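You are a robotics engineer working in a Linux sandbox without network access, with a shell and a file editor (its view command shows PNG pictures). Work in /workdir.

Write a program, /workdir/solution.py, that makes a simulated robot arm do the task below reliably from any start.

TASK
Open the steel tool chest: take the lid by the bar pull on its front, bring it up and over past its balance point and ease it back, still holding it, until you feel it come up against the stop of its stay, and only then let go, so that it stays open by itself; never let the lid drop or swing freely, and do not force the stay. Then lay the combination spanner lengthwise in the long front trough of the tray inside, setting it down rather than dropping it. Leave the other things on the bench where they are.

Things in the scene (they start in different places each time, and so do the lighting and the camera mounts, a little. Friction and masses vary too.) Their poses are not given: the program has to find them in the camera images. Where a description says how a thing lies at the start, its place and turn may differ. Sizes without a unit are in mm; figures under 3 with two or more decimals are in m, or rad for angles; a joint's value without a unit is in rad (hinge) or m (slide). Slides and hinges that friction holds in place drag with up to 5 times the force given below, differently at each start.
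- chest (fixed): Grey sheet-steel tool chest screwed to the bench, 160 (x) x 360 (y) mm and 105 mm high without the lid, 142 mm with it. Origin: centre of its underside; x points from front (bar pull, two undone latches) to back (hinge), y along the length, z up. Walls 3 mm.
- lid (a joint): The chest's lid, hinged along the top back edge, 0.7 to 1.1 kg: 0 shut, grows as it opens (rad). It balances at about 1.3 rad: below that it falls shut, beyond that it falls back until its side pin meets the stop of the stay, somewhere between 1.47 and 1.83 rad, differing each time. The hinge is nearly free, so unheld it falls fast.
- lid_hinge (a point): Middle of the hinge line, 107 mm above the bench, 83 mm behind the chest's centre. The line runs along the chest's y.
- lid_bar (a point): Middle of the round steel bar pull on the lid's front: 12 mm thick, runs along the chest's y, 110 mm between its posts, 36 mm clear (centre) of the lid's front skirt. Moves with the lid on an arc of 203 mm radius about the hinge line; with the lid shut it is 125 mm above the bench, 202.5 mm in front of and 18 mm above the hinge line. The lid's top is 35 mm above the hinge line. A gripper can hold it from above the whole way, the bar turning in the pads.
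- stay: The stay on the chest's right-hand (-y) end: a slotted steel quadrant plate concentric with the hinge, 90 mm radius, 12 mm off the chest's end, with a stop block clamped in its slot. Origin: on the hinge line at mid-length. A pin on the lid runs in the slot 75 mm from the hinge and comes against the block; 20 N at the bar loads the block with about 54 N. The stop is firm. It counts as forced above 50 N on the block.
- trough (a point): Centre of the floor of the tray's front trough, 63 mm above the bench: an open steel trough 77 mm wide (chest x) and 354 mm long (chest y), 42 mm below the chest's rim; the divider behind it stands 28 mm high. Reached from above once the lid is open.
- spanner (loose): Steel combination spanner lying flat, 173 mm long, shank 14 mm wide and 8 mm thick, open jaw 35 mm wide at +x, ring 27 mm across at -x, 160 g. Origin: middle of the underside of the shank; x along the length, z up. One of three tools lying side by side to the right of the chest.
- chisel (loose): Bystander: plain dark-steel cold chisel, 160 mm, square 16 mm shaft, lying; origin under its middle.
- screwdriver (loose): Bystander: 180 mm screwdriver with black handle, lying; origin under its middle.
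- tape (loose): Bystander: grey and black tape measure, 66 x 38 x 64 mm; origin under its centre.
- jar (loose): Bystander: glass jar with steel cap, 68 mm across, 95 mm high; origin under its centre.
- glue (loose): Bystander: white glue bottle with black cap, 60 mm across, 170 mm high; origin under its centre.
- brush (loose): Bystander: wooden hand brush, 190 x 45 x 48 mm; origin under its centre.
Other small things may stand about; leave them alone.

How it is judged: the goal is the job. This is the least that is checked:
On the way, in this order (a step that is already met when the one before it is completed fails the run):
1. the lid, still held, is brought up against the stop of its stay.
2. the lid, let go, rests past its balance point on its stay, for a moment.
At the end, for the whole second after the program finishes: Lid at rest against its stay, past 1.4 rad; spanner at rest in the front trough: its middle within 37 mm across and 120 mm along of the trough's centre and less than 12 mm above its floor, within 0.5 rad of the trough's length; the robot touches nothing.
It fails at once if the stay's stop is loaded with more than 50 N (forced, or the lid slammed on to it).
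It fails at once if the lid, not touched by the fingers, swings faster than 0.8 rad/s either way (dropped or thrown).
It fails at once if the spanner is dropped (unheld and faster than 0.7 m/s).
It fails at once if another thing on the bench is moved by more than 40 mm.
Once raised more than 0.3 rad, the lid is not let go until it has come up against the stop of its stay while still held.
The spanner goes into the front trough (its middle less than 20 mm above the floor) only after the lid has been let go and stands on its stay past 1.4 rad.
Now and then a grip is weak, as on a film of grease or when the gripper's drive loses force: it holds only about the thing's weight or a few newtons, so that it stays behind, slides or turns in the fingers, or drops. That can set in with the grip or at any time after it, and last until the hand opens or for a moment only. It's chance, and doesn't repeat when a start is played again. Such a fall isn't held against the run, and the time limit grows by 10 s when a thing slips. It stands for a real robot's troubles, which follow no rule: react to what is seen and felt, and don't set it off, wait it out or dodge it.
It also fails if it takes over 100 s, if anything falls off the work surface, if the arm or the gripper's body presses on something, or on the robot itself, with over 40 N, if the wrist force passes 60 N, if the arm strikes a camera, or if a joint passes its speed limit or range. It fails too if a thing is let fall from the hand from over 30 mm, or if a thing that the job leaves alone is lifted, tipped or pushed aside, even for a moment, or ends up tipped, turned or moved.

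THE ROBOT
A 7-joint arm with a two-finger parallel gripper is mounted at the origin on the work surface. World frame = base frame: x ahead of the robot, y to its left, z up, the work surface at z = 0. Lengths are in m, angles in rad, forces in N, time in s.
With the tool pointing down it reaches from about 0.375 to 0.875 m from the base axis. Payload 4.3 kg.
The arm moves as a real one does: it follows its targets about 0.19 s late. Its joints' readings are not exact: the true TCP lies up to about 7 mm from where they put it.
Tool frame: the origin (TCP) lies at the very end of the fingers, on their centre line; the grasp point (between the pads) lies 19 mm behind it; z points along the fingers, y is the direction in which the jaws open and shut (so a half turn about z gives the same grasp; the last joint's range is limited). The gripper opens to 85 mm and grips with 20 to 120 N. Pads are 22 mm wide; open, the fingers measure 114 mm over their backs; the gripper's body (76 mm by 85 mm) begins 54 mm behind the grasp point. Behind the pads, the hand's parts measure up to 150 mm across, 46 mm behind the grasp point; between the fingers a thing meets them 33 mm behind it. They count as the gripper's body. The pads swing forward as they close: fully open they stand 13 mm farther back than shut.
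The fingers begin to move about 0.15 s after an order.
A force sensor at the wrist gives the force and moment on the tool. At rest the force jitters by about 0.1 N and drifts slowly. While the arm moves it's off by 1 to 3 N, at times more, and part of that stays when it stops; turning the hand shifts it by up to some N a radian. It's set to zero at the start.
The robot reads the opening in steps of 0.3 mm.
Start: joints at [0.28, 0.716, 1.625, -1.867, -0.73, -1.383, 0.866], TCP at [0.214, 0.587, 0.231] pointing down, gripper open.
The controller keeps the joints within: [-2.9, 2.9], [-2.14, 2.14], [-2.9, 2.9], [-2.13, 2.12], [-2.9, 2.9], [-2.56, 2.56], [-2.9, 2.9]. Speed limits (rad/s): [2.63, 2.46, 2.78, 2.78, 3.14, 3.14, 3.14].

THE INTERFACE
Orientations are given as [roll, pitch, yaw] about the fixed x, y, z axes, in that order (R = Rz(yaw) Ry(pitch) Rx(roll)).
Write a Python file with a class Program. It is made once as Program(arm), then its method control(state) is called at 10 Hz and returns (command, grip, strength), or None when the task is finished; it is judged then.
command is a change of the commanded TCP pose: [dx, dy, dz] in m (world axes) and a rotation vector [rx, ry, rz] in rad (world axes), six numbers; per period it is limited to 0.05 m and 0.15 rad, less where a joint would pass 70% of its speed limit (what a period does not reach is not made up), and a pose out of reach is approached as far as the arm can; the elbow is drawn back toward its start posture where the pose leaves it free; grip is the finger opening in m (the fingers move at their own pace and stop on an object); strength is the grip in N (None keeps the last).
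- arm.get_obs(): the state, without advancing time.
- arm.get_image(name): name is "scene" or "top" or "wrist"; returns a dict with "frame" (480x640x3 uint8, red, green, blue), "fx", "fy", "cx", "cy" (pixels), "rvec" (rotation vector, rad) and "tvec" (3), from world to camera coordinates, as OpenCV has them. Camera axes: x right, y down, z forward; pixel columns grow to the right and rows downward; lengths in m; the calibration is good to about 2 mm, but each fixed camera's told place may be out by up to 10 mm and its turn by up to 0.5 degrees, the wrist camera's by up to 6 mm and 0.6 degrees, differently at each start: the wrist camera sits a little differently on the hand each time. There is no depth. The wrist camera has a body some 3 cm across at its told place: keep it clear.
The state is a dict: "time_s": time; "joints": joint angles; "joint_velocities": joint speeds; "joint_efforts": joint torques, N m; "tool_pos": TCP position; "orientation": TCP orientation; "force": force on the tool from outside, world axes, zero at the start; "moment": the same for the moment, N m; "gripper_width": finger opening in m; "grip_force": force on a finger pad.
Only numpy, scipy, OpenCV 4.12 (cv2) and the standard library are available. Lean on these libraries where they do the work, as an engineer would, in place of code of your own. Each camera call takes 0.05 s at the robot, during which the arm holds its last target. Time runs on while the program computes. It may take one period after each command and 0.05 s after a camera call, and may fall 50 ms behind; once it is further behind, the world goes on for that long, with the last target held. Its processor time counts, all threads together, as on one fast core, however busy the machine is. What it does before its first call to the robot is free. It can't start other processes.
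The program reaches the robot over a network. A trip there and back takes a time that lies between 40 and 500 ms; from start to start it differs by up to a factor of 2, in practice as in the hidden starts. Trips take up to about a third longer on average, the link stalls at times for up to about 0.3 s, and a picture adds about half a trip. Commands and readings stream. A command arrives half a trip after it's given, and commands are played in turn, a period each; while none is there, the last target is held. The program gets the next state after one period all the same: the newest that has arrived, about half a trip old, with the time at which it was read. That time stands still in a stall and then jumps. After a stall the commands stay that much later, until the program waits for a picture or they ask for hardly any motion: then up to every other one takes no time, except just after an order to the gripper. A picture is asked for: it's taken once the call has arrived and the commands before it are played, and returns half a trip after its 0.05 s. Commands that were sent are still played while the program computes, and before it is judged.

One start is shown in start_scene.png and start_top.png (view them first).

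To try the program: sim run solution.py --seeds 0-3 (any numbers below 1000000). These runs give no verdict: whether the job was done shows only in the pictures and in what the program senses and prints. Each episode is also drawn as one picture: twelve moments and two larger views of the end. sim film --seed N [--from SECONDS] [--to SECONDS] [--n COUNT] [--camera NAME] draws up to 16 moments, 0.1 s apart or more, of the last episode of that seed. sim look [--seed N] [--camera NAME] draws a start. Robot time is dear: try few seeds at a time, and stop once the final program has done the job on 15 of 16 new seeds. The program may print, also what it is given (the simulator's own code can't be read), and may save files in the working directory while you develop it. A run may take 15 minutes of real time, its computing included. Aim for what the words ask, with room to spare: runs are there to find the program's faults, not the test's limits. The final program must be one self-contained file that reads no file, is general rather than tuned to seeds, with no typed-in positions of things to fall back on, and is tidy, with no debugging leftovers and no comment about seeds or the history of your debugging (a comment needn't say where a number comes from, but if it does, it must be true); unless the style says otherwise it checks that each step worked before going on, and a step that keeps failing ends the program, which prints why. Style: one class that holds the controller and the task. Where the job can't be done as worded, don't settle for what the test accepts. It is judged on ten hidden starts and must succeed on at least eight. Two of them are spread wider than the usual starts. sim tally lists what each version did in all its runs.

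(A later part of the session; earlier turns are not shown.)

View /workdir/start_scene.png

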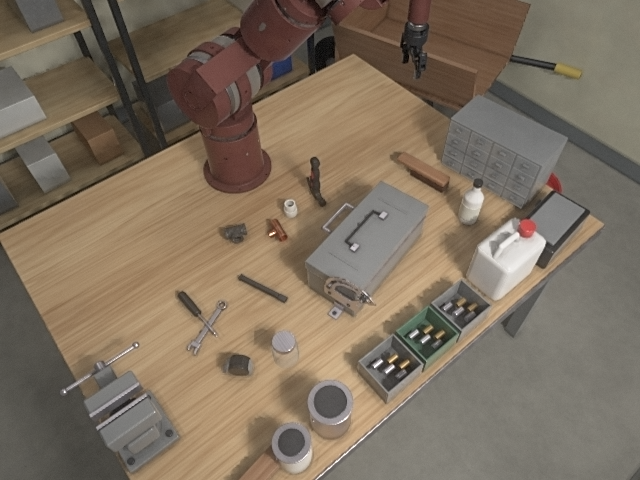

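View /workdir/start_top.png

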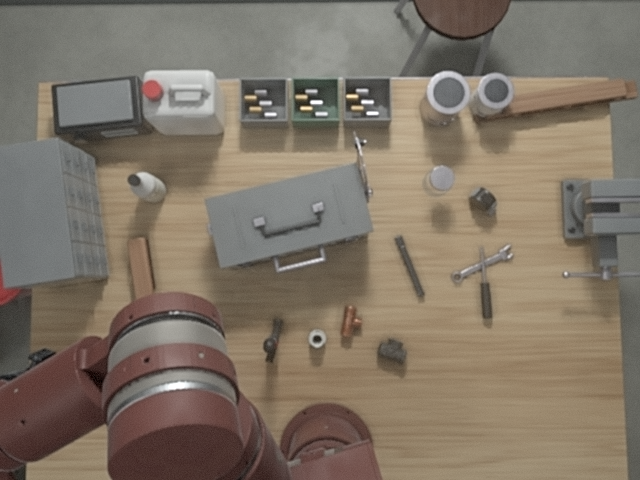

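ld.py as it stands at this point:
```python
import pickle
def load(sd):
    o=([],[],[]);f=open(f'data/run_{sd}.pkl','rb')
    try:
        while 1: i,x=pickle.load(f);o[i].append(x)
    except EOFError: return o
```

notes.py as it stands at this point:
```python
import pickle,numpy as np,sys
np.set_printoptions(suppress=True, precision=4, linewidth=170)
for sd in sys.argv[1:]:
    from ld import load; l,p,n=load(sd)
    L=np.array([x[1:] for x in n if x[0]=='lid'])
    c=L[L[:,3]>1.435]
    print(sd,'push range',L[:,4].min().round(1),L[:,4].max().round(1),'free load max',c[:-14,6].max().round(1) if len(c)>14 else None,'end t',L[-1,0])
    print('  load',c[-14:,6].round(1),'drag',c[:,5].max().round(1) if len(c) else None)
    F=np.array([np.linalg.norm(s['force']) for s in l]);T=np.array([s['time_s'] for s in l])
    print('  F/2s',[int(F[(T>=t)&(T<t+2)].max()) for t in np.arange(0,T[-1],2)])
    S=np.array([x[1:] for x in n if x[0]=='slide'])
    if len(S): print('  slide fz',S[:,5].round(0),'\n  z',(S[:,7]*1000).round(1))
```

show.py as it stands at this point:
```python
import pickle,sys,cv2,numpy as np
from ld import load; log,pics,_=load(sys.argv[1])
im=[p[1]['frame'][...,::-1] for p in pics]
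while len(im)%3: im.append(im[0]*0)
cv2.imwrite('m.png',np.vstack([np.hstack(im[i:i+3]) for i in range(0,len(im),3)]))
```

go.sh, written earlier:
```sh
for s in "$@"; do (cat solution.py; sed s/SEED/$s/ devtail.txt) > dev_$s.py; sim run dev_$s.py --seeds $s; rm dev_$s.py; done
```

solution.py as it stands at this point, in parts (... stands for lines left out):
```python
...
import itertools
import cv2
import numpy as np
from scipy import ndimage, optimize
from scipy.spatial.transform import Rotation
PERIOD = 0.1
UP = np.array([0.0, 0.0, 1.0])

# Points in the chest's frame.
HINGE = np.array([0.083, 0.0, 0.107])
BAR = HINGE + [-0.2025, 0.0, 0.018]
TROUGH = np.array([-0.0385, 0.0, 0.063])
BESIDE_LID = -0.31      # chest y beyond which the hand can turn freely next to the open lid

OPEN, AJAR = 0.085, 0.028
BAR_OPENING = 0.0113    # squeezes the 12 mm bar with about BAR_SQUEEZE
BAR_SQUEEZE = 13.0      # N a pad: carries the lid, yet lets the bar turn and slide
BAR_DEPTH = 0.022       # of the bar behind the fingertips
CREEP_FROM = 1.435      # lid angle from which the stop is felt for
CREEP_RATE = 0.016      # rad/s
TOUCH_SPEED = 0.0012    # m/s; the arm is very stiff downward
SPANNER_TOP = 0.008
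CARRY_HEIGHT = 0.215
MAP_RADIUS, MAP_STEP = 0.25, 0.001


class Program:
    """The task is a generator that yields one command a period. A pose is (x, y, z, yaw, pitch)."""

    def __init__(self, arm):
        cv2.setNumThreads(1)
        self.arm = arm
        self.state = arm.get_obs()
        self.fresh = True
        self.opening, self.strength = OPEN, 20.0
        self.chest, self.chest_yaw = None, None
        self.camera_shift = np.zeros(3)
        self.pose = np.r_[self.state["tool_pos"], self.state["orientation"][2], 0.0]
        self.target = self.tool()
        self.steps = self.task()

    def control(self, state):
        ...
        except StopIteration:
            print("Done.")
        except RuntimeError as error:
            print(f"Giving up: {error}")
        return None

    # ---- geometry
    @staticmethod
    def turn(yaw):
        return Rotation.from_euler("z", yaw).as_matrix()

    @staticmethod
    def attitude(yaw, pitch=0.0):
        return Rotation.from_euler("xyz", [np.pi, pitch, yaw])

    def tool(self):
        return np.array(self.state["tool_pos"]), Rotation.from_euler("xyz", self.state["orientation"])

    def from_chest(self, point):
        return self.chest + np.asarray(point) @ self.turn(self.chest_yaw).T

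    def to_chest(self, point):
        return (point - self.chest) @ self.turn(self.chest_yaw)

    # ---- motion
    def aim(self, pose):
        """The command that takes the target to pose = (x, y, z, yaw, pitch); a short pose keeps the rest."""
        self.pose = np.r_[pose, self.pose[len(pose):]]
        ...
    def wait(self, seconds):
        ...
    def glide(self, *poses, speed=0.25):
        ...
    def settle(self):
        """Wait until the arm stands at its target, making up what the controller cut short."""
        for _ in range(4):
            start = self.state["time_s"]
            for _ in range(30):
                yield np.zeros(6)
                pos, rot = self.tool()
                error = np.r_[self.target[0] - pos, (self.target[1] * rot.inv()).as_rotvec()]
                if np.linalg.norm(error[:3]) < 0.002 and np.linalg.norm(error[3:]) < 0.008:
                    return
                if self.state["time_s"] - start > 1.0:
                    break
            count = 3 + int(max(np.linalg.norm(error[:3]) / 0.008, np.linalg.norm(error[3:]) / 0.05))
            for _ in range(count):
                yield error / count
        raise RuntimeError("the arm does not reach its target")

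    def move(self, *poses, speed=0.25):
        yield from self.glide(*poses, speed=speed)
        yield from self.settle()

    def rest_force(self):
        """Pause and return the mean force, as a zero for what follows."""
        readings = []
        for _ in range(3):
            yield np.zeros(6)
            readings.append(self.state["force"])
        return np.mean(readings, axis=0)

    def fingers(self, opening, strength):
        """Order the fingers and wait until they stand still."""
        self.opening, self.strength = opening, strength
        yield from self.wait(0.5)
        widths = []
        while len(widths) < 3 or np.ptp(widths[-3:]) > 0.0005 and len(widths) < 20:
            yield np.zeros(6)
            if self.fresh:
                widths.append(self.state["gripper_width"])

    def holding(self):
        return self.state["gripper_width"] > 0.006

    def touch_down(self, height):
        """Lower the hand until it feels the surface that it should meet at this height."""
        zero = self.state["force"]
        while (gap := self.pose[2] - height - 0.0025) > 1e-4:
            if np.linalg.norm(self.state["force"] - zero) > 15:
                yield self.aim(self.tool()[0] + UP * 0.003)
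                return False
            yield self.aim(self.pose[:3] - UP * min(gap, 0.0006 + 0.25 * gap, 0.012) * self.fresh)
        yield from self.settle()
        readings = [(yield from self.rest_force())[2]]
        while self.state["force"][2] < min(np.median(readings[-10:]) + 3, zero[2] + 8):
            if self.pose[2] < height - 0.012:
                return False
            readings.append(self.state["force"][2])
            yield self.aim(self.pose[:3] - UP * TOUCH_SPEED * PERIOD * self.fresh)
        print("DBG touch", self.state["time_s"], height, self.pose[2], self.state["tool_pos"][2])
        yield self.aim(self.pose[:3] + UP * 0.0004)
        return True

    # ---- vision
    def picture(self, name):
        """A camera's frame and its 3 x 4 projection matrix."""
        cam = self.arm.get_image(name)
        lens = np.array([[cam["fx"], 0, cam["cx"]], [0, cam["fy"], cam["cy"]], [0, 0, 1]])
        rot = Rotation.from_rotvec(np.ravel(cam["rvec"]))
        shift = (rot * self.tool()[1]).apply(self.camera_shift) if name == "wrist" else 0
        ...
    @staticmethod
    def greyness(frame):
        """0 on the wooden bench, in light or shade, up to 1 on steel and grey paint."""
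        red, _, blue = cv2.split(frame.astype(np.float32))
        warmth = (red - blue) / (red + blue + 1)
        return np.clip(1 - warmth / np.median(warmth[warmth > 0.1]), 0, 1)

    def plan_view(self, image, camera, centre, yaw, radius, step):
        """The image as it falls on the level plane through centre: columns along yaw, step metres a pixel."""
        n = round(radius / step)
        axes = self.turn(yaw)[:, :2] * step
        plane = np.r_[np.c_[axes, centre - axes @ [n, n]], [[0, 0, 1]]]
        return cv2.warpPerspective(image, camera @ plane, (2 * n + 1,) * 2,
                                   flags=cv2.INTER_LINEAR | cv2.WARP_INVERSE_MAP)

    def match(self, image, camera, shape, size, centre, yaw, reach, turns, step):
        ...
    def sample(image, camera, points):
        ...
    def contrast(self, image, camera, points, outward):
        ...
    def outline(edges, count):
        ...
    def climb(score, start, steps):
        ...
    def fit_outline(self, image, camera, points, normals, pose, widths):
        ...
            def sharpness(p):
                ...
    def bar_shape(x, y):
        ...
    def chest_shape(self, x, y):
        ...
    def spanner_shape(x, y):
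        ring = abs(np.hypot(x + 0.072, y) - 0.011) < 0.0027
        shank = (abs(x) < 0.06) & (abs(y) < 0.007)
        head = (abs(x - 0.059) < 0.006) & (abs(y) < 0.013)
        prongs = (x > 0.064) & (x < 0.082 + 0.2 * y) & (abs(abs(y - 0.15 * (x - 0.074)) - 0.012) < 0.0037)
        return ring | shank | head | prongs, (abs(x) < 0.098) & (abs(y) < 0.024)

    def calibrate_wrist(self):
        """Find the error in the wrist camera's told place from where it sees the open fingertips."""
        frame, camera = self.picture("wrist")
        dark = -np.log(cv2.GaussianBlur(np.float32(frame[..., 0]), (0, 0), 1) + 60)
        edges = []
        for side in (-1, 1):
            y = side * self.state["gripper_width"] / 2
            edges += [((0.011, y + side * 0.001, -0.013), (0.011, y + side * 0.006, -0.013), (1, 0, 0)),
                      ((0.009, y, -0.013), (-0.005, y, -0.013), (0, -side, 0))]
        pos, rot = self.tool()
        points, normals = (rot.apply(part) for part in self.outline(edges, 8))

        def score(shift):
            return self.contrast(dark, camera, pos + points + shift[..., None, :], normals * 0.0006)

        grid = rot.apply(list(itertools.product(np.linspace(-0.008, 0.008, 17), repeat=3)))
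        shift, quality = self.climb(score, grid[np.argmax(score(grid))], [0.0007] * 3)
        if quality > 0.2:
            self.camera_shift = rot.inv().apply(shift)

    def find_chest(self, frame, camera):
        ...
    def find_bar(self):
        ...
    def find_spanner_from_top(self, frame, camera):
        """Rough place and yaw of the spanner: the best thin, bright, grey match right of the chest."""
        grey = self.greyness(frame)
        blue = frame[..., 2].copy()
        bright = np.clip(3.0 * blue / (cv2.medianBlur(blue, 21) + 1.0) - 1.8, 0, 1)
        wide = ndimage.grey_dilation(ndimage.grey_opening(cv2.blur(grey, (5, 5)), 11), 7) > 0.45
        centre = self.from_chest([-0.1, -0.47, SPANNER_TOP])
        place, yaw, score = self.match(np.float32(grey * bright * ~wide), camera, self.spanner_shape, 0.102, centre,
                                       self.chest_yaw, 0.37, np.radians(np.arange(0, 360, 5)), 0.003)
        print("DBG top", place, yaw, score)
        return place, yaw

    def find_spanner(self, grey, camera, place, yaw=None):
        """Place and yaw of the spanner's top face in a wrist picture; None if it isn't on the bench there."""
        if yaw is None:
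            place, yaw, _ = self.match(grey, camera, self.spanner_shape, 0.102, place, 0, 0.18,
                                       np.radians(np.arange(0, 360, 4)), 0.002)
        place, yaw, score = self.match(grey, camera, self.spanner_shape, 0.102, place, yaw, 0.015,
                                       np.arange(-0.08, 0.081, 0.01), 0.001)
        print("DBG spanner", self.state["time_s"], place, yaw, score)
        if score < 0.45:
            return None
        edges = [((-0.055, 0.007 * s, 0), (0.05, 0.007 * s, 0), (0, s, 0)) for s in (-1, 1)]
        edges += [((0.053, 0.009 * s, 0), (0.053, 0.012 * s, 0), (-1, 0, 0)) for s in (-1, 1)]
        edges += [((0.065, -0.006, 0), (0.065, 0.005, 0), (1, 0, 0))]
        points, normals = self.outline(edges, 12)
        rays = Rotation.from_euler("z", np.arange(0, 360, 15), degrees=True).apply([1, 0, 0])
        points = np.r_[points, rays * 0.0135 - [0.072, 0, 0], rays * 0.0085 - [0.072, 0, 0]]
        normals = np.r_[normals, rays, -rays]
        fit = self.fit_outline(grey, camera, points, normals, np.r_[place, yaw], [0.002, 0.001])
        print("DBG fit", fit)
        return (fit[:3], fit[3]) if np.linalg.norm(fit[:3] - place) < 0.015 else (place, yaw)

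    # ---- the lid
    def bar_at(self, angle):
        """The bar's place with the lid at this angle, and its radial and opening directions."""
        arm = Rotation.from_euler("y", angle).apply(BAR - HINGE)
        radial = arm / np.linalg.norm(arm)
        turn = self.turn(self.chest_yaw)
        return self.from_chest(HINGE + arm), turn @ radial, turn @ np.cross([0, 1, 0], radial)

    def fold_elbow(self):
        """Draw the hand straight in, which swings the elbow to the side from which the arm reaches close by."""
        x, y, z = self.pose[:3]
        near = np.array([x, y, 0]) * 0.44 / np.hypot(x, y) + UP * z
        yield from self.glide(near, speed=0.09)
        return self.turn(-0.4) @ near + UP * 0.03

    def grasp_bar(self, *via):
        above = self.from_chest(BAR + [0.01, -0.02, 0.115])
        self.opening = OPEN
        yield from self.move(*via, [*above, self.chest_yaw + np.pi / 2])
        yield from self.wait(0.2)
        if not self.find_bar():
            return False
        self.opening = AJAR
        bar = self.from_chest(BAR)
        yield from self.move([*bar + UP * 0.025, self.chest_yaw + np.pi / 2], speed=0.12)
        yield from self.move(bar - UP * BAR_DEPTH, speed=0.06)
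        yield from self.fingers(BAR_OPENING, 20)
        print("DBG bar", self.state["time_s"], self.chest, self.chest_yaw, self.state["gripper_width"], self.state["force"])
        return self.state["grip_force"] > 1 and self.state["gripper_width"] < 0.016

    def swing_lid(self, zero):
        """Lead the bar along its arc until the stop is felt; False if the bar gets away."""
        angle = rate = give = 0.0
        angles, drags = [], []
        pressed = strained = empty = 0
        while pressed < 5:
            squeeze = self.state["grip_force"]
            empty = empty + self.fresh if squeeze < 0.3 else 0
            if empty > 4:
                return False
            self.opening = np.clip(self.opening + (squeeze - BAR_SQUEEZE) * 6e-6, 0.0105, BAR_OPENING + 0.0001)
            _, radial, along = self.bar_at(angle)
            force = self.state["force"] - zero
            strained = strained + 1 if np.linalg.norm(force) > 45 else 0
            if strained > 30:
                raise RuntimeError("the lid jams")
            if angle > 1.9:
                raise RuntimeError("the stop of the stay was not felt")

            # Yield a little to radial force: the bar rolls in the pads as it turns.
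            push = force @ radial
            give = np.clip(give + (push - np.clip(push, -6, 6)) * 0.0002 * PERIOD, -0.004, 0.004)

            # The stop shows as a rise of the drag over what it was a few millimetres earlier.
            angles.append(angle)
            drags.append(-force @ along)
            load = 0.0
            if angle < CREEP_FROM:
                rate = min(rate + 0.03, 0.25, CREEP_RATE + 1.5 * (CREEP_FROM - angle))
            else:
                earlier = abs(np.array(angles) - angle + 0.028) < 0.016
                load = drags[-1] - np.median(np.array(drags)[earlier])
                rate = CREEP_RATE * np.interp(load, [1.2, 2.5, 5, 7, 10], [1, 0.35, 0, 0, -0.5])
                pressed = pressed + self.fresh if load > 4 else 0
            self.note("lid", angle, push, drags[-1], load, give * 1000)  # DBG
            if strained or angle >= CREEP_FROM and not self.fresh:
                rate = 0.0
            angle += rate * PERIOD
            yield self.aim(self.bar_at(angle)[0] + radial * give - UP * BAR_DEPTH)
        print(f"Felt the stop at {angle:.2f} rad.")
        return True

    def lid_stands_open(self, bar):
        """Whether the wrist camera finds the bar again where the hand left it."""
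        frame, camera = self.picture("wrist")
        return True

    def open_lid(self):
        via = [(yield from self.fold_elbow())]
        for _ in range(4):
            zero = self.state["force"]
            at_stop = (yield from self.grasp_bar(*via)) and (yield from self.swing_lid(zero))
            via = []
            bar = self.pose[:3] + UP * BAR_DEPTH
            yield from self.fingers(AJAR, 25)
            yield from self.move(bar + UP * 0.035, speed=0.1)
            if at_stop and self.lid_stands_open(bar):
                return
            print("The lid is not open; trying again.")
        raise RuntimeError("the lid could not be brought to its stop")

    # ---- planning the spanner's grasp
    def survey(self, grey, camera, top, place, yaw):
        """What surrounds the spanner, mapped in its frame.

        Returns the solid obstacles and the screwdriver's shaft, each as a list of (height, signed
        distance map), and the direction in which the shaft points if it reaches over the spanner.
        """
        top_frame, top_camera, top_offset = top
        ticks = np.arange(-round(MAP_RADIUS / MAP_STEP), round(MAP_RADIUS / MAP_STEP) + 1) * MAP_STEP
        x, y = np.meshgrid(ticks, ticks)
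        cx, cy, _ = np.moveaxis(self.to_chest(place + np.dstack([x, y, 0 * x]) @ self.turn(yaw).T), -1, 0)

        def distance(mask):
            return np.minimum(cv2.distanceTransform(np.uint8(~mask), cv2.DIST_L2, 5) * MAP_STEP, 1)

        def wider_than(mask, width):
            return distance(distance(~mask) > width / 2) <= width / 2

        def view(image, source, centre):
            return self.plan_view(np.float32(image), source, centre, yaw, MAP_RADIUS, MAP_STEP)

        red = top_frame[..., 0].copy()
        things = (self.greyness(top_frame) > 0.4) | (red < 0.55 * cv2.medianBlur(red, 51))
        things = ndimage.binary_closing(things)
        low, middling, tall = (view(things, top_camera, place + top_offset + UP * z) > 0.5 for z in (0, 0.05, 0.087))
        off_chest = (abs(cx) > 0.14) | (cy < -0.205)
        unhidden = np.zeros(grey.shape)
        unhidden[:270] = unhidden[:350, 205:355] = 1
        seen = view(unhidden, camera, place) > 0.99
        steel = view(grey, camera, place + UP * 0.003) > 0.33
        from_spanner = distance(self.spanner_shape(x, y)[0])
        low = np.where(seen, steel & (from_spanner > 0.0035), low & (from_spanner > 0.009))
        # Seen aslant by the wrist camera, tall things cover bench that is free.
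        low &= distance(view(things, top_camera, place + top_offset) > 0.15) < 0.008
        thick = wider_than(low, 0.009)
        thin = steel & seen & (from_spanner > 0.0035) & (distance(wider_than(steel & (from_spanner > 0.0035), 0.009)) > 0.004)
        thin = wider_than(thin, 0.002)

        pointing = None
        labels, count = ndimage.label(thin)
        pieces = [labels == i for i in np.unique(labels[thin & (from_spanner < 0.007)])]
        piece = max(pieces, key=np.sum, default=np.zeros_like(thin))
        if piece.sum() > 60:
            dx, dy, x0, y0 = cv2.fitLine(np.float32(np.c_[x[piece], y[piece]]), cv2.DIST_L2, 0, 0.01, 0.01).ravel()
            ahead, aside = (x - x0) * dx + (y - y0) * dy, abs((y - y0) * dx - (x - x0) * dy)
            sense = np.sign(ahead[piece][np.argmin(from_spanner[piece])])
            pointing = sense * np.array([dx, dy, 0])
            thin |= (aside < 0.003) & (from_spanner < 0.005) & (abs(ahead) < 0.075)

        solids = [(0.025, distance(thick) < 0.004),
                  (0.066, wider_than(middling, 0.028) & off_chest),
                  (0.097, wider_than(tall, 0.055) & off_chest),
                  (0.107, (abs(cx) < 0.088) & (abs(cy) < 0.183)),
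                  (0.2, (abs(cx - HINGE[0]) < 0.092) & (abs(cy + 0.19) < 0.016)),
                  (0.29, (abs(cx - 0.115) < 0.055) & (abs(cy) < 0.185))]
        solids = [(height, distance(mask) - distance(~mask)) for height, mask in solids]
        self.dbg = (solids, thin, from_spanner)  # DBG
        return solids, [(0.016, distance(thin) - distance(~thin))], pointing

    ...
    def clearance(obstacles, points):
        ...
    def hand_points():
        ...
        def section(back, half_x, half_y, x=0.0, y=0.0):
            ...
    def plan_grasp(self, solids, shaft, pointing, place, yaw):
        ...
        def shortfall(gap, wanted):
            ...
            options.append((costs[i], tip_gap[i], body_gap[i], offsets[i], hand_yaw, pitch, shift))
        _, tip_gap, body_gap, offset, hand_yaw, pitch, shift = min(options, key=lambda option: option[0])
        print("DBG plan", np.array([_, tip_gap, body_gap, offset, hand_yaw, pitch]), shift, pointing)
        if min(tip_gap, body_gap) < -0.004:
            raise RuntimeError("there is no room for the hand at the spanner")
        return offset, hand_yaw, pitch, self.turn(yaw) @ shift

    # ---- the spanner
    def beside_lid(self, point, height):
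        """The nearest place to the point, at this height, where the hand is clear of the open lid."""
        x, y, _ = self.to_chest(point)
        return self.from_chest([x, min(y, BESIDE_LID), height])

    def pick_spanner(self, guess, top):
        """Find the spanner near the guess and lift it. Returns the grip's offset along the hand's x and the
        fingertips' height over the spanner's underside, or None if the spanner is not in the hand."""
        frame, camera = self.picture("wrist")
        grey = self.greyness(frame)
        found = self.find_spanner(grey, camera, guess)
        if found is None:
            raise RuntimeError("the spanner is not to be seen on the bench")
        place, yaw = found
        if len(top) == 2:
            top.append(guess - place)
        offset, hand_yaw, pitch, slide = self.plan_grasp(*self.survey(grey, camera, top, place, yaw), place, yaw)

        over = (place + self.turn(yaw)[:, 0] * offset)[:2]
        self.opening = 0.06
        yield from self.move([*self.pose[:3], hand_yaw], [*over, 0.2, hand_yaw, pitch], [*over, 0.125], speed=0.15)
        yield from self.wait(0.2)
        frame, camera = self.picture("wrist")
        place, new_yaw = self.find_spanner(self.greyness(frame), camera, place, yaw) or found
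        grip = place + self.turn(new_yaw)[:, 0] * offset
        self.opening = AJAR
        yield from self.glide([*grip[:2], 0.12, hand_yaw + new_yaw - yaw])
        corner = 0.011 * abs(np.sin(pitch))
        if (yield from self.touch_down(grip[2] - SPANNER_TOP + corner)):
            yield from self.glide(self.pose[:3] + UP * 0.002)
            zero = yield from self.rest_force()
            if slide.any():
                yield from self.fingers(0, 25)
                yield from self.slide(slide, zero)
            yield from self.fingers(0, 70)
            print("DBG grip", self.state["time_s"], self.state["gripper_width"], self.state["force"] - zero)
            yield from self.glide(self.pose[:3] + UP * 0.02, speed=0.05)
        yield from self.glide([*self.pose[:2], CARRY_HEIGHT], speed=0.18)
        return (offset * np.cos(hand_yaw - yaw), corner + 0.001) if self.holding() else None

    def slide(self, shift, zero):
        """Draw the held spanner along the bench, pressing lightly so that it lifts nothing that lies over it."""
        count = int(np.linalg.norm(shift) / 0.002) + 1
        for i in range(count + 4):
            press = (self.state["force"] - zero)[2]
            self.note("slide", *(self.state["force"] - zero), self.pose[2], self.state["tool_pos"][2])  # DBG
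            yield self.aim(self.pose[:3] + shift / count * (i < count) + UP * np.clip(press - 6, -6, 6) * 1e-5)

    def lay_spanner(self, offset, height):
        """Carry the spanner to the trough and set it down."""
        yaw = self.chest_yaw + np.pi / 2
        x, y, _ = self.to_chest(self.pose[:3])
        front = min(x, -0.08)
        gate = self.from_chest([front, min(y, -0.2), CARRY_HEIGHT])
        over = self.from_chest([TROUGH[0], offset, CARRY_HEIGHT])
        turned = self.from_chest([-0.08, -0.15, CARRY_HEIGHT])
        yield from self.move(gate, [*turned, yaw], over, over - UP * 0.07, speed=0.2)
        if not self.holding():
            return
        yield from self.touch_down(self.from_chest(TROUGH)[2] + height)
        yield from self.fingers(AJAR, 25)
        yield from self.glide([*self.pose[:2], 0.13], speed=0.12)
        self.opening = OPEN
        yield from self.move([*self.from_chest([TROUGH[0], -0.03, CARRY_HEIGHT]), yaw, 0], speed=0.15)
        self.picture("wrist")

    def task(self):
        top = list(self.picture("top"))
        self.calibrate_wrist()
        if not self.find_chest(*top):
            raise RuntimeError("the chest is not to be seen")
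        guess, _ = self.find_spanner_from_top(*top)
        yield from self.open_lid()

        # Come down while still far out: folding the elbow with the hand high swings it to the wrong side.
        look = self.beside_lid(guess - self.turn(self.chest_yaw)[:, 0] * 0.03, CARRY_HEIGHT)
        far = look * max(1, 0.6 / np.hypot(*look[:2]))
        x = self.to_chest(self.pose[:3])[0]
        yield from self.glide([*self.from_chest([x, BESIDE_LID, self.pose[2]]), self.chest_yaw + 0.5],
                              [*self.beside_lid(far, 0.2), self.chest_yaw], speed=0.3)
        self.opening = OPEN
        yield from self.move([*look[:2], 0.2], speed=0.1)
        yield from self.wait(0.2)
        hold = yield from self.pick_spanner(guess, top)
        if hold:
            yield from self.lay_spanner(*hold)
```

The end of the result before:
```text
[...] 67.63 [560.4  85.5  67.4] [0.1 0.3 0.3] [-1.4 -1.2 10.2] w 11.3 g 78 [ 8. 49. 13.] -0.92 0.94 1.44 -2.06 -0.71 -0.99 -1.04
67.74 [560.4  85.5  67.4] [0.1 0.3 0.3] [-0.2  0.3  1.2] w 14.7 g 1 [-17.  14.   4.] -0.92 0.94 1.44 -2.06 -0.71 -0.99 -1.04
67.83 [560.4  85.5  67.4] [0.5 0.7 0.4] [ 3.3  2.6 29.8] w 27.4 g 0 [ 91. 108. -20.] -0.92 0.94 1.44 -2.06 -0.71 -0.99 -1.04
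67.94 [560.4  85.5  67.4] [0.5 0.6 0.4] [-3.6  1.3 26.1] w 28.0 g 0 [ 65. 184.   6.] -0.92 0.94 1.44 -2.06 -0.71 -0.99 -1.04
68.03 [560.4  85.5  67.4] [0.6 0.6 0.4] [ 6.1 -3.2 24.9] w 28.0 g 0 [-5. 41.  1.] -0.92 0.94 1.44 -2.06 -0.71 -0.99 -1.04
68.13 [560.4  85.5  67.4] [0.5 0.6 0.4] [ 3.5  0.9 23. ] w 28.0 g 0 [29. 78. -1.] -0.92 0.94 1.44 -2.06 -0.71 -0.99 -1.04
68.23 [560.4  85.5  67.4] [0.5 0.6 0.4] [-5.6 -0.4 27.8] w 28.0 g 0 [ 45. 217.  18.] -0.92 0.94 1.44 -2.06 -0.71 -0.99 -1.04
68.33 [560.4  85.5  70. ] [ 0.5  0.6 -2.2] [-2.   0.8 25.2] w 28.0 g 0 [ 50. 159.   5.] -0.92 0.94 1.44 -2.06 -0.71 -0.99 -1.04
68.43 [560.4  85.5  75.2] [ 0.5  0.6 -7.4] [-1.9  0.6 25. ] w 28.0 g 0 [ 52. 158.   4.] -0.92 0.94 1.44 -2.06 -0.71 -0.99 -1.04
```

```bash
cd /workdir; python3 - <<'E'
s=open('solution.py').read()
def rep(a,b):
    global s
    assert s.count(a)==1,(s.count(a),a); s=s.replace(a,b)
def between(a,b,new):
    global s
    i=s.index(a); j=s.index(b,i) if b else len(s); s=s[:i]+new+s[j:]
rep('''    def plan_view(''','''    @staticmethod
    def edginess(frame):
        """0 on even surfaces, up to 1 on edges: shows steel against steel."""
        level = np.log(np.float32(frame.mean(axis=2)) + 10)
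        return np.minimum(ndimage.gaussian_gradient_magnitude(level, 0.8) / 0.04, 1)

    def plan_view(''')
rep('''    def calibrate_wrist(''','''    @staticmethod
    def rim_of(shape, part=None):
        """The shape's outline, as a shape to match against edginess; part(x) picks a stretch of it."""
        def rim(x, y):
            body, _ = shape(x, y)
            step = x[0, 1] - x[0, 0]
            from_edge = step * sum(cv2.distanceTransform(np.uint8(side), cv2.DIST_L2, 3) for side in (body, ~body))
            wanted = part(x) if part else True
            return (from_edge < 0.0015) & wanted, (from_edge < 0.007) & wanted
        return rim

    def calibrate_wrist(''')
rep("np.hypot(x + 0.072, y)","np.hypot(x + 0.073, y)")
rep("abs(x - 0.059) < 0.006","abs(x - 0.06) < 0.006")
rep("(x < 0.082 + 0.2 * y)","(x < 0.083 + 0.2 * y)")
rep("((0.053, 0.009 * s, 0), (0.053, 0.012 * s, 0)","((0.054, 0.009 * s, 0), (0.054, 0.012 * s, 0)")
rep("((0.065, -0.006, 0), (0.065, 0.005, 0)","((0.066, -0.006, 0), (0.066, 0.005, 0)")
s=s.replace("[0.072, 0, 0]","[0.073, 0, 0]")
rep("< 0.002 and np.linalg.norm(error[3:]) < 0.008","< 0.0025 and np.linalg.norm(error[3:]) < 0.01")
rep('''        self.chest, self.chest_yaw = None, None
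''','''        self.chest, self.chest_yaw = None, None
        self.overview = None            # the top camera's picture of the bench
        self.overview_error = None      # where it shows things, less where the wrist camera does
''')
between("    def rest_force(","    def fingers(","")
between("    def touch_down(","    # ---- vision",'''    def while_holding(self, motion):
        """Run the motion; stop it and return False if the fingers come up empty."""
        for command in motion:
            yield command
            if not self.holding():
                return False
        return True

    def touch_down(self, height, speed=0.12):
        """Lower the hand until it feels the surface that it should meet at this height."""
        zero = self.state["force"]
        while (gap := self.pose[2] - height - 0.002) > 1e-4:
            if np.linalg.norm(self.state["force"] - zero) > 10:
                yield self.aim(self.tool()[0] + UP * 0.003)
                return False
            yield self.aim(self.pose[:3] - UP * min(gap, 0.0003 + 0.25 * gap, speed * PERIOD) * self.fresh)
        yield from self.wait(0.3)
        readings = [self.state["force"][2]]
        while self.state["force"][2] < min(np.median(readings[-10:]) + 3, zero[2] + 6):
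            if self.pose[2] < height - 0.012:
                return False
            readings.append(self.state["force"][2])
            yield self.aim(self.pose[:3] - UP * TOUCH_SPEED * PERIOD * self.fresh)
        print("DBG touch", self.state["time_s"], np.array([height, self.state["tool_pos"][2] - height]))
        return True

''')
rep('''        return place, yaw

    def find_spanner(''','''        return place if score > 0.15 else None

    def find_spanner(''')
rep("Rough place and yaw of the spanner","Rough place of the spanner")
rep("if score < 0.45:","if score < 0.42:")
rep('''    # ---- the lid
''','''    def spanner_lies_level(self, offset):
        """Whether the held spanner's end is seen where it should be, ahead of the fingers."""
        frame, camera = self.picture("wrist")
        edges = self.edginess(frame)
        yaw = self.pose[3]
        place = self.tool()[0] - self.turn(yaw)[:, 0] * offset + UP * (SPANNER_TOP - self.tip_height())
        scores = [self.match(edges, camera, self.rim_of(self.spanner_shape, lambda x: sense * x > offset + 0.015),
                             0.102, place, yaw + np.arccos(sense), 0.006, [-0.02, 0, 0.02], 0.001)[2]
                  for sense in (1, -1)]
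        print("DBG level", np.array(scores))
        return max(scores) > 0.2

    def find_spanner_in_trough(self):
        frame, camera = self.picture("wrist")
        turns = np.add.outer([-np.pi / 2, np.pi / 2], np.arange(-0.3, 0.31, 0.025)).ravel()
        place, yaw, score = self.match(self.edginess(frame), camera,
                                       self.rim_of(self.spanner_shape, lambda x: abs(x) > 0.035), 0.102,
                                       self.from_chest(TROUGH + UP * SPANNER_TOP), self.chest_yaw, 0.1, turns, 0.00125)
        print("DBG trough", self.to_chest(place), yaw - self.chest_yaw, score)
        return (place, yaw) if score > 0.25 and abs(self.to_chest(place)[0] - TROUGH[0]) < 0.03 else None

    # ---- the lid
''')
between("            # Yield a little","            # The stop shows",'''            # Yield to radial force, as fast as the hand's compliance (soft sideways, stiff downward) allows.
            push = force @ radial
            compliance = np.interp(radial[2] ** 2, [0, 1], [2e-4, 5e-5])
            give = np.clip(give + 0.22 * compliance * (push - np.clip(push, -3, 3)), -0.004, 0.004)

''')
rep("rate = min(rate + 0.03, 0.25,","rate = min(rate + 0.02, 0.2,")
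rep("[1.2, 2.5, 5, 7, 10], [1, 0.35, 0, 0, -0.5]","[1, 2.2, 5, 8], [1, 0.35, 0, -1]")
rep("while pressed < 5","while pressed < 4")
rep('''            yield self.aim(self.bar_at(angle)[0] + radial * give - UP * BAR_DEPTH)''','''            rolled = np.interp(angle, [0.25, 1.05], [0, 0.005])     # of the bar down the pads as it turns
            yield self.aim(self.bar_at(angle)[0] + radial * give + UP * (rolled - BAR_DEPTH))''')
between("    def lid_stands_open(","    # ---- planning",'''    def lid_stands_open(self, bar):
        """Whether the wrist camera finds the bar again where the hand left it."""
        def rod(x, y):
            return (abs(x) < 0.061) & (abs(y) < 0.006), None

        frame, camera = self.picture("wrist")
        place, _, score = self.match(self.edginess(frame), camera, self.rim_of(rod), 0.075, bar,
                                 self.chest_yaw + np.pi / 2, 0.006, [-0.02, 0, 0.02], 0.001)
        print("DBG stands", score, place - bar)
        return score > 0.15

    def open_lid(self):
        via = yield from self.fold_elbow()
        at_stop = False
        for _ in range(4):
            if not (yield from self.look_at_shut_lid(via)):
                if at_stop:
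                    return
                via = self.pose
                continue
            zero = self.state["force"]
            at_stop = (yield from self.grasp_bar()) and (yield from self.swing_lid(zero))
            bar = self.pose[:3] + UP * (BAR_DEPTH - 0.005)
            yield from self.fingers(AJAR, 20)
            yield from self.move(bar + UP * 0.04, speed=0.12)
            if at_stop and self.lid_stands_open(bar):
                return
            print("The lid is not seen standing open; looking for it again.")
            via = self.from_chest([BAR[0], 0, max(self.pose[2], 0.2)])
        raise RuntimeError("the lid's bar could not be found, gripped and led to the stop")

''')
between("    def grasp_bar(","        self.opening = AJAR",'''    def look_at_shut_lid(self, via):
        self.opening = OPEN
        yield from self.move(via, [*self.from_chest(BAR + [0.01, -0.02, 0.115]), self.chest_yaw + np.pi / 2])
        yield from self.wait(0.2)
        return self.find_bar()

    def grasp_bar(self):
''')
rep("def survey(self, grey, camera, top, place, yaw)","def survey(self, grey, camera, place, yaw)")
rep("top_frame, top_camera, top_offset = top","top_frame, top_camera = self.overview\n        top_offset = self.overview_error")
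between("    # ---- the spanner\n",None,'''    # ---- the spanner
    def clear_of_lid(self, point):
        """A place over or near the point, at carrying height, where the hand can turn clear of the open lid."""
        x, y, _ = self.to_chest(point)
        return self.from_chest([x, y if x < BEFORE_LID else min(y, BESIDE_LID), CARRY_HEIGHT])

    def round_lid(self, goal):
        """Way points that lead round the open lid's end to the goal."""
        ends = self.to_chest(np.array([self.pose[:3], goal]))
        if ends[:, 0].max() < BEFORE_LID or ends[:, 1].max() < -0.2:
            return []
        return [self.from_chest([min(*ends[:, 0], BEFORE_LID), ends[:, 1].min(), CARRY_HEIGHT])]

    def leave_lid(self, guess):
        """Come down beside the lid while far out: folding the elbow with the hand high swings it the wrong way."""
        x = self.to_chest(self.pose[:3])[0]
        far = self.clear_of_lid(guess)
        far = self.to_chest(far * max(1, 0.6 / np.hypot(*far[:2])))
        yield from self.glide([*self.from_chest([x, BESIDE_LID, self.pose[2]]), self.chest_yaw + 0.5],
                              [*self.from_chest([far[0], min(far[1], BESIDE_LID), CARRY_HEIGHT]), self.chest_yaw],
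                              speed=0.3)

    def look_on_bench(self, guess):
        """Find the spanner near the guess. Returns its place and yaw and the plan for grasping it, or None."""
        goal = self.clear_of_lid(guess - self.turn(self.chest_yaw)[:, 0] * 0.02)
        self.opening = OPEN
        yield from self.move(*self.round_lid(goal), [*goal, self.chest_yaw, 0], speed=0.12)
        yield from self.wait(0.2)
        frame, camera = self.picture("wrist")
        grey = self.greyness(frame)
        found = self.find_spanner(grey, camera, np.r_[guess[:2], SPANNER_TOP])
        if found is None:
            return None
        if self.overview_error is None:
            error = guess - found[0]
            self.overview_error = error * (np.linalg.norm(error) < 0.04)
        return *found, self.plan_grasp(*self.survey(grey, camera, *found), *found)

    def look_in_trough(self):
        goal = self.from_chest([TROUGH[0], -0.06, CARRY_HEIGHT])
        yaw = self.chest_yaw + np.pi / 2
        self.opening = OPEN
        if self.to_chest(self.pose[:3])[1] < -0.1:
            yield from self.glide(*self.round_lid(goal), [*self.from_chest([BEFORE_LID, -0.15, CARRY_HEIGHT]), yaw])
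        yield from self.move([*goal, yaw, 0], speed=0.18)
        return self.find_spanner_in_trough()

    def tip_height(self):
        """Height of the TCP over the held spanner's underside; a pitched pad stands on its corner."""
        return TIP_GAP + 0.011 * abs(np.sin(self.pose[4]))

    def pick_from_bench(self, place, yaw, plan):
        """Look again from close by and pick the spanner up. Returns the grip's offset along the hand's x, or None."""
        offset, hand_yaw, pitch, slide = plan
        over = (place + self.turn(yaw)[:, 0] * offset)[:2]
        self.opening = 0.06
        yield from self.move([*self.pose[:3], hand_yaw], over, [*over, 0.135], speed=0.15)
        yield from self.wait(0.2)
        frame, camera = self.picture("wrist")
        place, new_yaw = self.find_spanner(self.greyness(frame), camera, place, yaw) or (place, yaw)
        grip = place + self.turn(new_yaw)[:, 0] * offset
        return (yield from self.pick([*grip, hand_yaw + new_yaw - yaw, pitch], offset * np.cos(hand_yaw - yaw), slide))

    def pick(self, grip, offset, slide):
        """Grip the spanner's shank at this pose of its top face and lift it. Returns the offset, or None."""
        self.opening = AJAR
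        yield from self.glide([*grip[:2], 0.13, *grip[3:]])
        if (yield from self.touch_down(grip[2] - SPANNER_TOP + self.tip_height() - TIP_GAP - PAD_SWING)):
            # Overshoot and come back, so that the joints' play is taken up as it was at the touch.
            low = self.pose[:3] + UP * (TIP_GAP + PAD_SWING + 0.0004)
            yield from self.glide(low + UP * 0.005)
            yield from self.glide(low)
            zero = self.state["force"]
            yield from self.fingers(0, 20)
            print("DBG grip", self.state["time_s"], self.state["gripper_width"], self.state["force"] - zero)
            if self.holding() and slide.any():
                yield from self.while_holding(self.slide(slide, zero))
            if (yield from self.while_holding(self.lift())):
                if self.spanner_lies_level(offset):
                    return offset
                print("The spanner has turned in the fingers; putting it back.")
                yield from self.while_holding(self.touch_down(low[2], speed=0.06))
        yield from self.let_go()
        return None

    def slide(self, shift, zero):
        """Draw the held spanner along the bench, so low that it lifts nothing that lies over it."""
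        height = self.tool()[0][2] + 0.0005
        count = int(np.linalg.norm(shift) / 0.0015) + 1
        for i in range(count + 3):
            press = max((self.state["force"] - zero)[2] - 8, 0)
            rise = 0.2 * (height - self.tool()[0][2]) + 1e-5 * press
            self.note("slide", *(self.state["force"] - zero), self.pose[2], self.state["tool_pos"][2])  # DBG
            yield self.aim(self.pose[:3] + shift / count * (i < count) + UP * rise * self.fresh)

    def lift(self):
        """Tighten the grip only once the spanner is off the bench: tightening drives the pads down."""
        yield from self.glide(self.pose[:3] + UP * 0.008, speed=0.04)
        self.strength = 60
        yield from self.move([*self.pose[:2], CARRY_HEIGHT], speed=0.18)

    def let_go(self):
        if self.holding():
            yield from self.fingers(AJAR, 20)
        yield from self.glide([*self.pose[:2], max(self.pose[2], 0.15)], speed=0.15)

    def lay_in_trough(self, offset):
        yaw = self.chest_yaw + np.pi / 2
        over = self.from_chest([TROUGH[0], offset, CARRY_HEIGHT])
        turned = self.from_chest([BEFORE_LID, -0.15, CARRY_HEIGHT])
        carry = self.move(*self.round_lid(over), [*turned, yaw], over, over - UP * 0.03, speed=0.22)
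        if (yield from self.while_holding(carry)):
            speed = 0.12 if self.spanner_lies_level(offset) else 0.025
            yield from self.while_holding(self.touch_down(self.from_chest(TROUGH)[2] + self.tip_height(), speed))
            yield from self.let_go()

    def stow_spanner(self, guess):
        yield from self.leave_lid(guess)
        found = yield from self.look_on_bench(guess)
        for _ in range(4):
            if found is None:
                raise RuntimeError("the spanner is to be seen neither on the bench nor in the trough")
            offset = yield from self.pick_from_bench(*found)
            if offset is not None:
                yield from self.lay_in_trough(offset)
            left_at = self.tool()[0]
            yield from self.glide([*self.pose[:2], CARRY_HEIGHT])
            if offset is not None and self.to_chest(left_at)[1] > -0.17 and (yield from self.look_in_trough()):
                return
            print("The spanner is not in the trough; looking for it again.")
            found = yield from self.look_on_bench(left_at)
        raise RuntimeError("the spanner keeps getting away")

    def task(self):
        self.overview = self.picture("top")
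        self.calibrate_wrist()
        if not self.find_chest(*self.overview):
            raise RuntimeError("the chest is not to be seen")
        guess = self.find_spanner_from_top(*self.overview)
        if guess is None:
            raise RuntimeError("the spanner is not to be seen")
        yield from self.open_lid()
        yield from self.stow_spanner(guess)
''')
rep('''BESIDE_LID = -0.31      # chest y beyond which the hand can turn freely next to the open lid
''','''BEFORE_LID, BESIDE_LID = -0.08, -0.31       # x and y beyond which the hand can turn clear of the open lid
''')
rep("CARRY_HEIGHT = 0.215","TIP_GAP = 0.0015        # of the fingertips over the bench when they grip the spanner\nPAD_SWING = 0.001       # forward, from ajar to gripping\nCARRY_HEIGHT = 0.21")
open('solution.py','w').write(s)
E
cat > t4.py <<'E'
from solution import *
from ld import load; import pickle,time
np.set_printoptions(suppress=True,precision=4)
def mk(p,chest=None):
    s=Program.__new__(Program); s.state=p[2]; s.chest,s.chest_yaw=chest or p[1]['chest']; s.pose=p[1].get('pose'); s.picture=lambda n:(p[1]['frame'],p[1]['P']); return s
if __name__=='__main__':
    l,P,n=load(56)
    t=time.process_time();mk(P[6]).find_spanner_in_trough();print(time.process_time()-t)
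    s=mk(P[3]); s.find_spanner_in_trough(); s.lid_stands_open(s.bar_at(1.67)[0]); s.lid_stands_open(s.bar_at(1.5)[0])
    s=mk(P[2]); s.lid_stands_open(s.bar_at(1.67)[0])
    o=pickle.load(open('data/old4.pkl','rb'))[1]; c=(np.array([.5098,.174,-.001]),.096)
    mk(o[-1],c).find_spanner_in_trough(); s=mk(o[5],c); s.lid_stands_open(s.bar_at(1.69)[0])
E
python3 t4.py; bash go.sh 4 47; python3 notes.py 4 47; python3 show.py 47; sim tally | tail -3
```

View /workdir/m.png

```text
DBG trough [-0.0373  0.      0.071 ] -1.5707963267948966 0.20787449181079865
0.1482153289999999
DBG trough [-0.1272  0.0337  0.071 ] 1.2957963267948966 0.17666640877723694
DBG stands 0.2573194205760956 [-0.0013  0.0006  0.    ]
DBG stands 0.11803071200847626 [-0.005   0.0026  0.    ]
DBG stands 0.0 [ 0.0074 -0.0041  0.    ]
DBG trough [-0.0785  0.01    0.071 ] -1.5707963267948963 0.1579824835062027
DBG stands 0.3214717507362366 [0. 0. 0.]
seed 4: stopped at 46.60 s: the force at the wrist passed 60 N (46.6 s, 0.47 s of it while the program computed)
  peaks (forces smoothed over 0.04 s; joint_speed as a share of its limit): {'wrist_N': 62.05, 'joint_speed': 0.48}
  printed:
    DBG top [ 0.552  -0.2406  0.008 ] 4.5305895925855415 0.5492043495178223
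    DBG bar 9.5167 [ 0.5098  0.1739 -0.001 ] 0.09479245347300418 0.011628000000000001 [-1.4453  4.4953 22.4389]
    Felt the stop at 1.70 rad.
    DBG stands 0.265610009431839 [-0.0021  0.0008  0.    ]
    DBG spanner 40.7167 [ 0.5651 -0.2374  0.008 ] 4.5178560551852565 0.7920401096343994
    DBG fit [ 0.5649 -0.237   0.0055  4.5173]
    DBG plan [0.0571 0.0146 0.0168 0.018  1.3757 0.    ] [-0.0105  0.0259  0.    ] [-0.3767  0.9264 -0.    ]
    DBG spanner 44.1 [ 0.5647 -0.238   0.0055] 4.517257475822866 0.7992203235626221
    DBG fit [ 0.5646 -0.237   0.0051  4.5152]
seed 4 drawn, picture: /workdir/pics/film_10_4.png
1 run
seed 47: stopped at 53.60 s: the force at the wrist passed 60 N (53.6 s, 0.33 s of it while the program computed)
  peaks (forces smoothed over 0.04 s; joint_speed as a share of its limit): {'wrist_N': 60.7, 'joint_speed': 0.64}
  printed:
    DBG top [ 0.6277 -0.1841  0.008 ] 3.221592653589794 0.48040077090263367
    DBG bar 9.9167 [0.5693 0.0821 0.0004] 0.09572882727872839 0.011628000000000001 [-0.7626  1.3472 25.1215]
    Felt the stop at 1.82 rad.
    DBG stands 0.24579064548015594 [-0.0011  0.0009  0.    ]
    DBG spanner 48.7583 [ 0.6197 -0.1921  0.008 ] 3.2612189937493397 0.7538769245147705
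    DBG fit [ 0.6201 -0.1911  0.0026  3.2645]
    DBG plan [ 0.2847  0.0334  0.0152  0.03    0.123  -0.35  ] [0. 0. 0.] None
    DBG spanner 50.9583 [ 0.621  -0.19    0.0026] 3.2645449079406568 0.7848449945449829
    DBG fit [ 0.6213 -0.1902  0.0039  3.2622]
seed 47 drawn, picture: /workdir/pics/film_11_47.png
1 run
4 push range -22.0 27.4 free load max 0.6 end t 35.1083
  load [-0.1 -0.4 -0.4 -0.4 -0.2 -0.2 -0.1  0.6  1.5  2.8  4.2  6.1  7.6  8.8] drag 8.3
  F/2s [0, 1, 1, 1, 29, 23, 15, 25, 21, 25, 32, 31, 24, 21, 13, 5, 4, 12, 1, 3, 2, 1, 0, 0]
47 push range -25.8 18.0 free load max 0.5 end t 43.5167
  load [-0.1 -0.1 -0.  -0.1 -0.2  0.2  0.  -0.   1.6  3.3  4.8  6.5  7.8  9.4] drag 8.7
  F/2s [1, 1, 1, 1, 25, 25, 19, 28, 18, 9, 16, 18, 17, 14, 8, 5, 5, 5, 5, 5, 5, 12, 1, 2, 2, 2, 2]
version 8, dev_4.py: 1 runs, on seeds 4; peak wrist force 62 N, highest fall 0 mm, largest shift of a thing to be left alone 0 mm
version 9, dev_47.py: 1 runs, on seeds 47; peak wrist force 61 N, highest fall 0 mm, largest shift of a thing to be left alone 0 mm
The program as it stands hasn't run.
```

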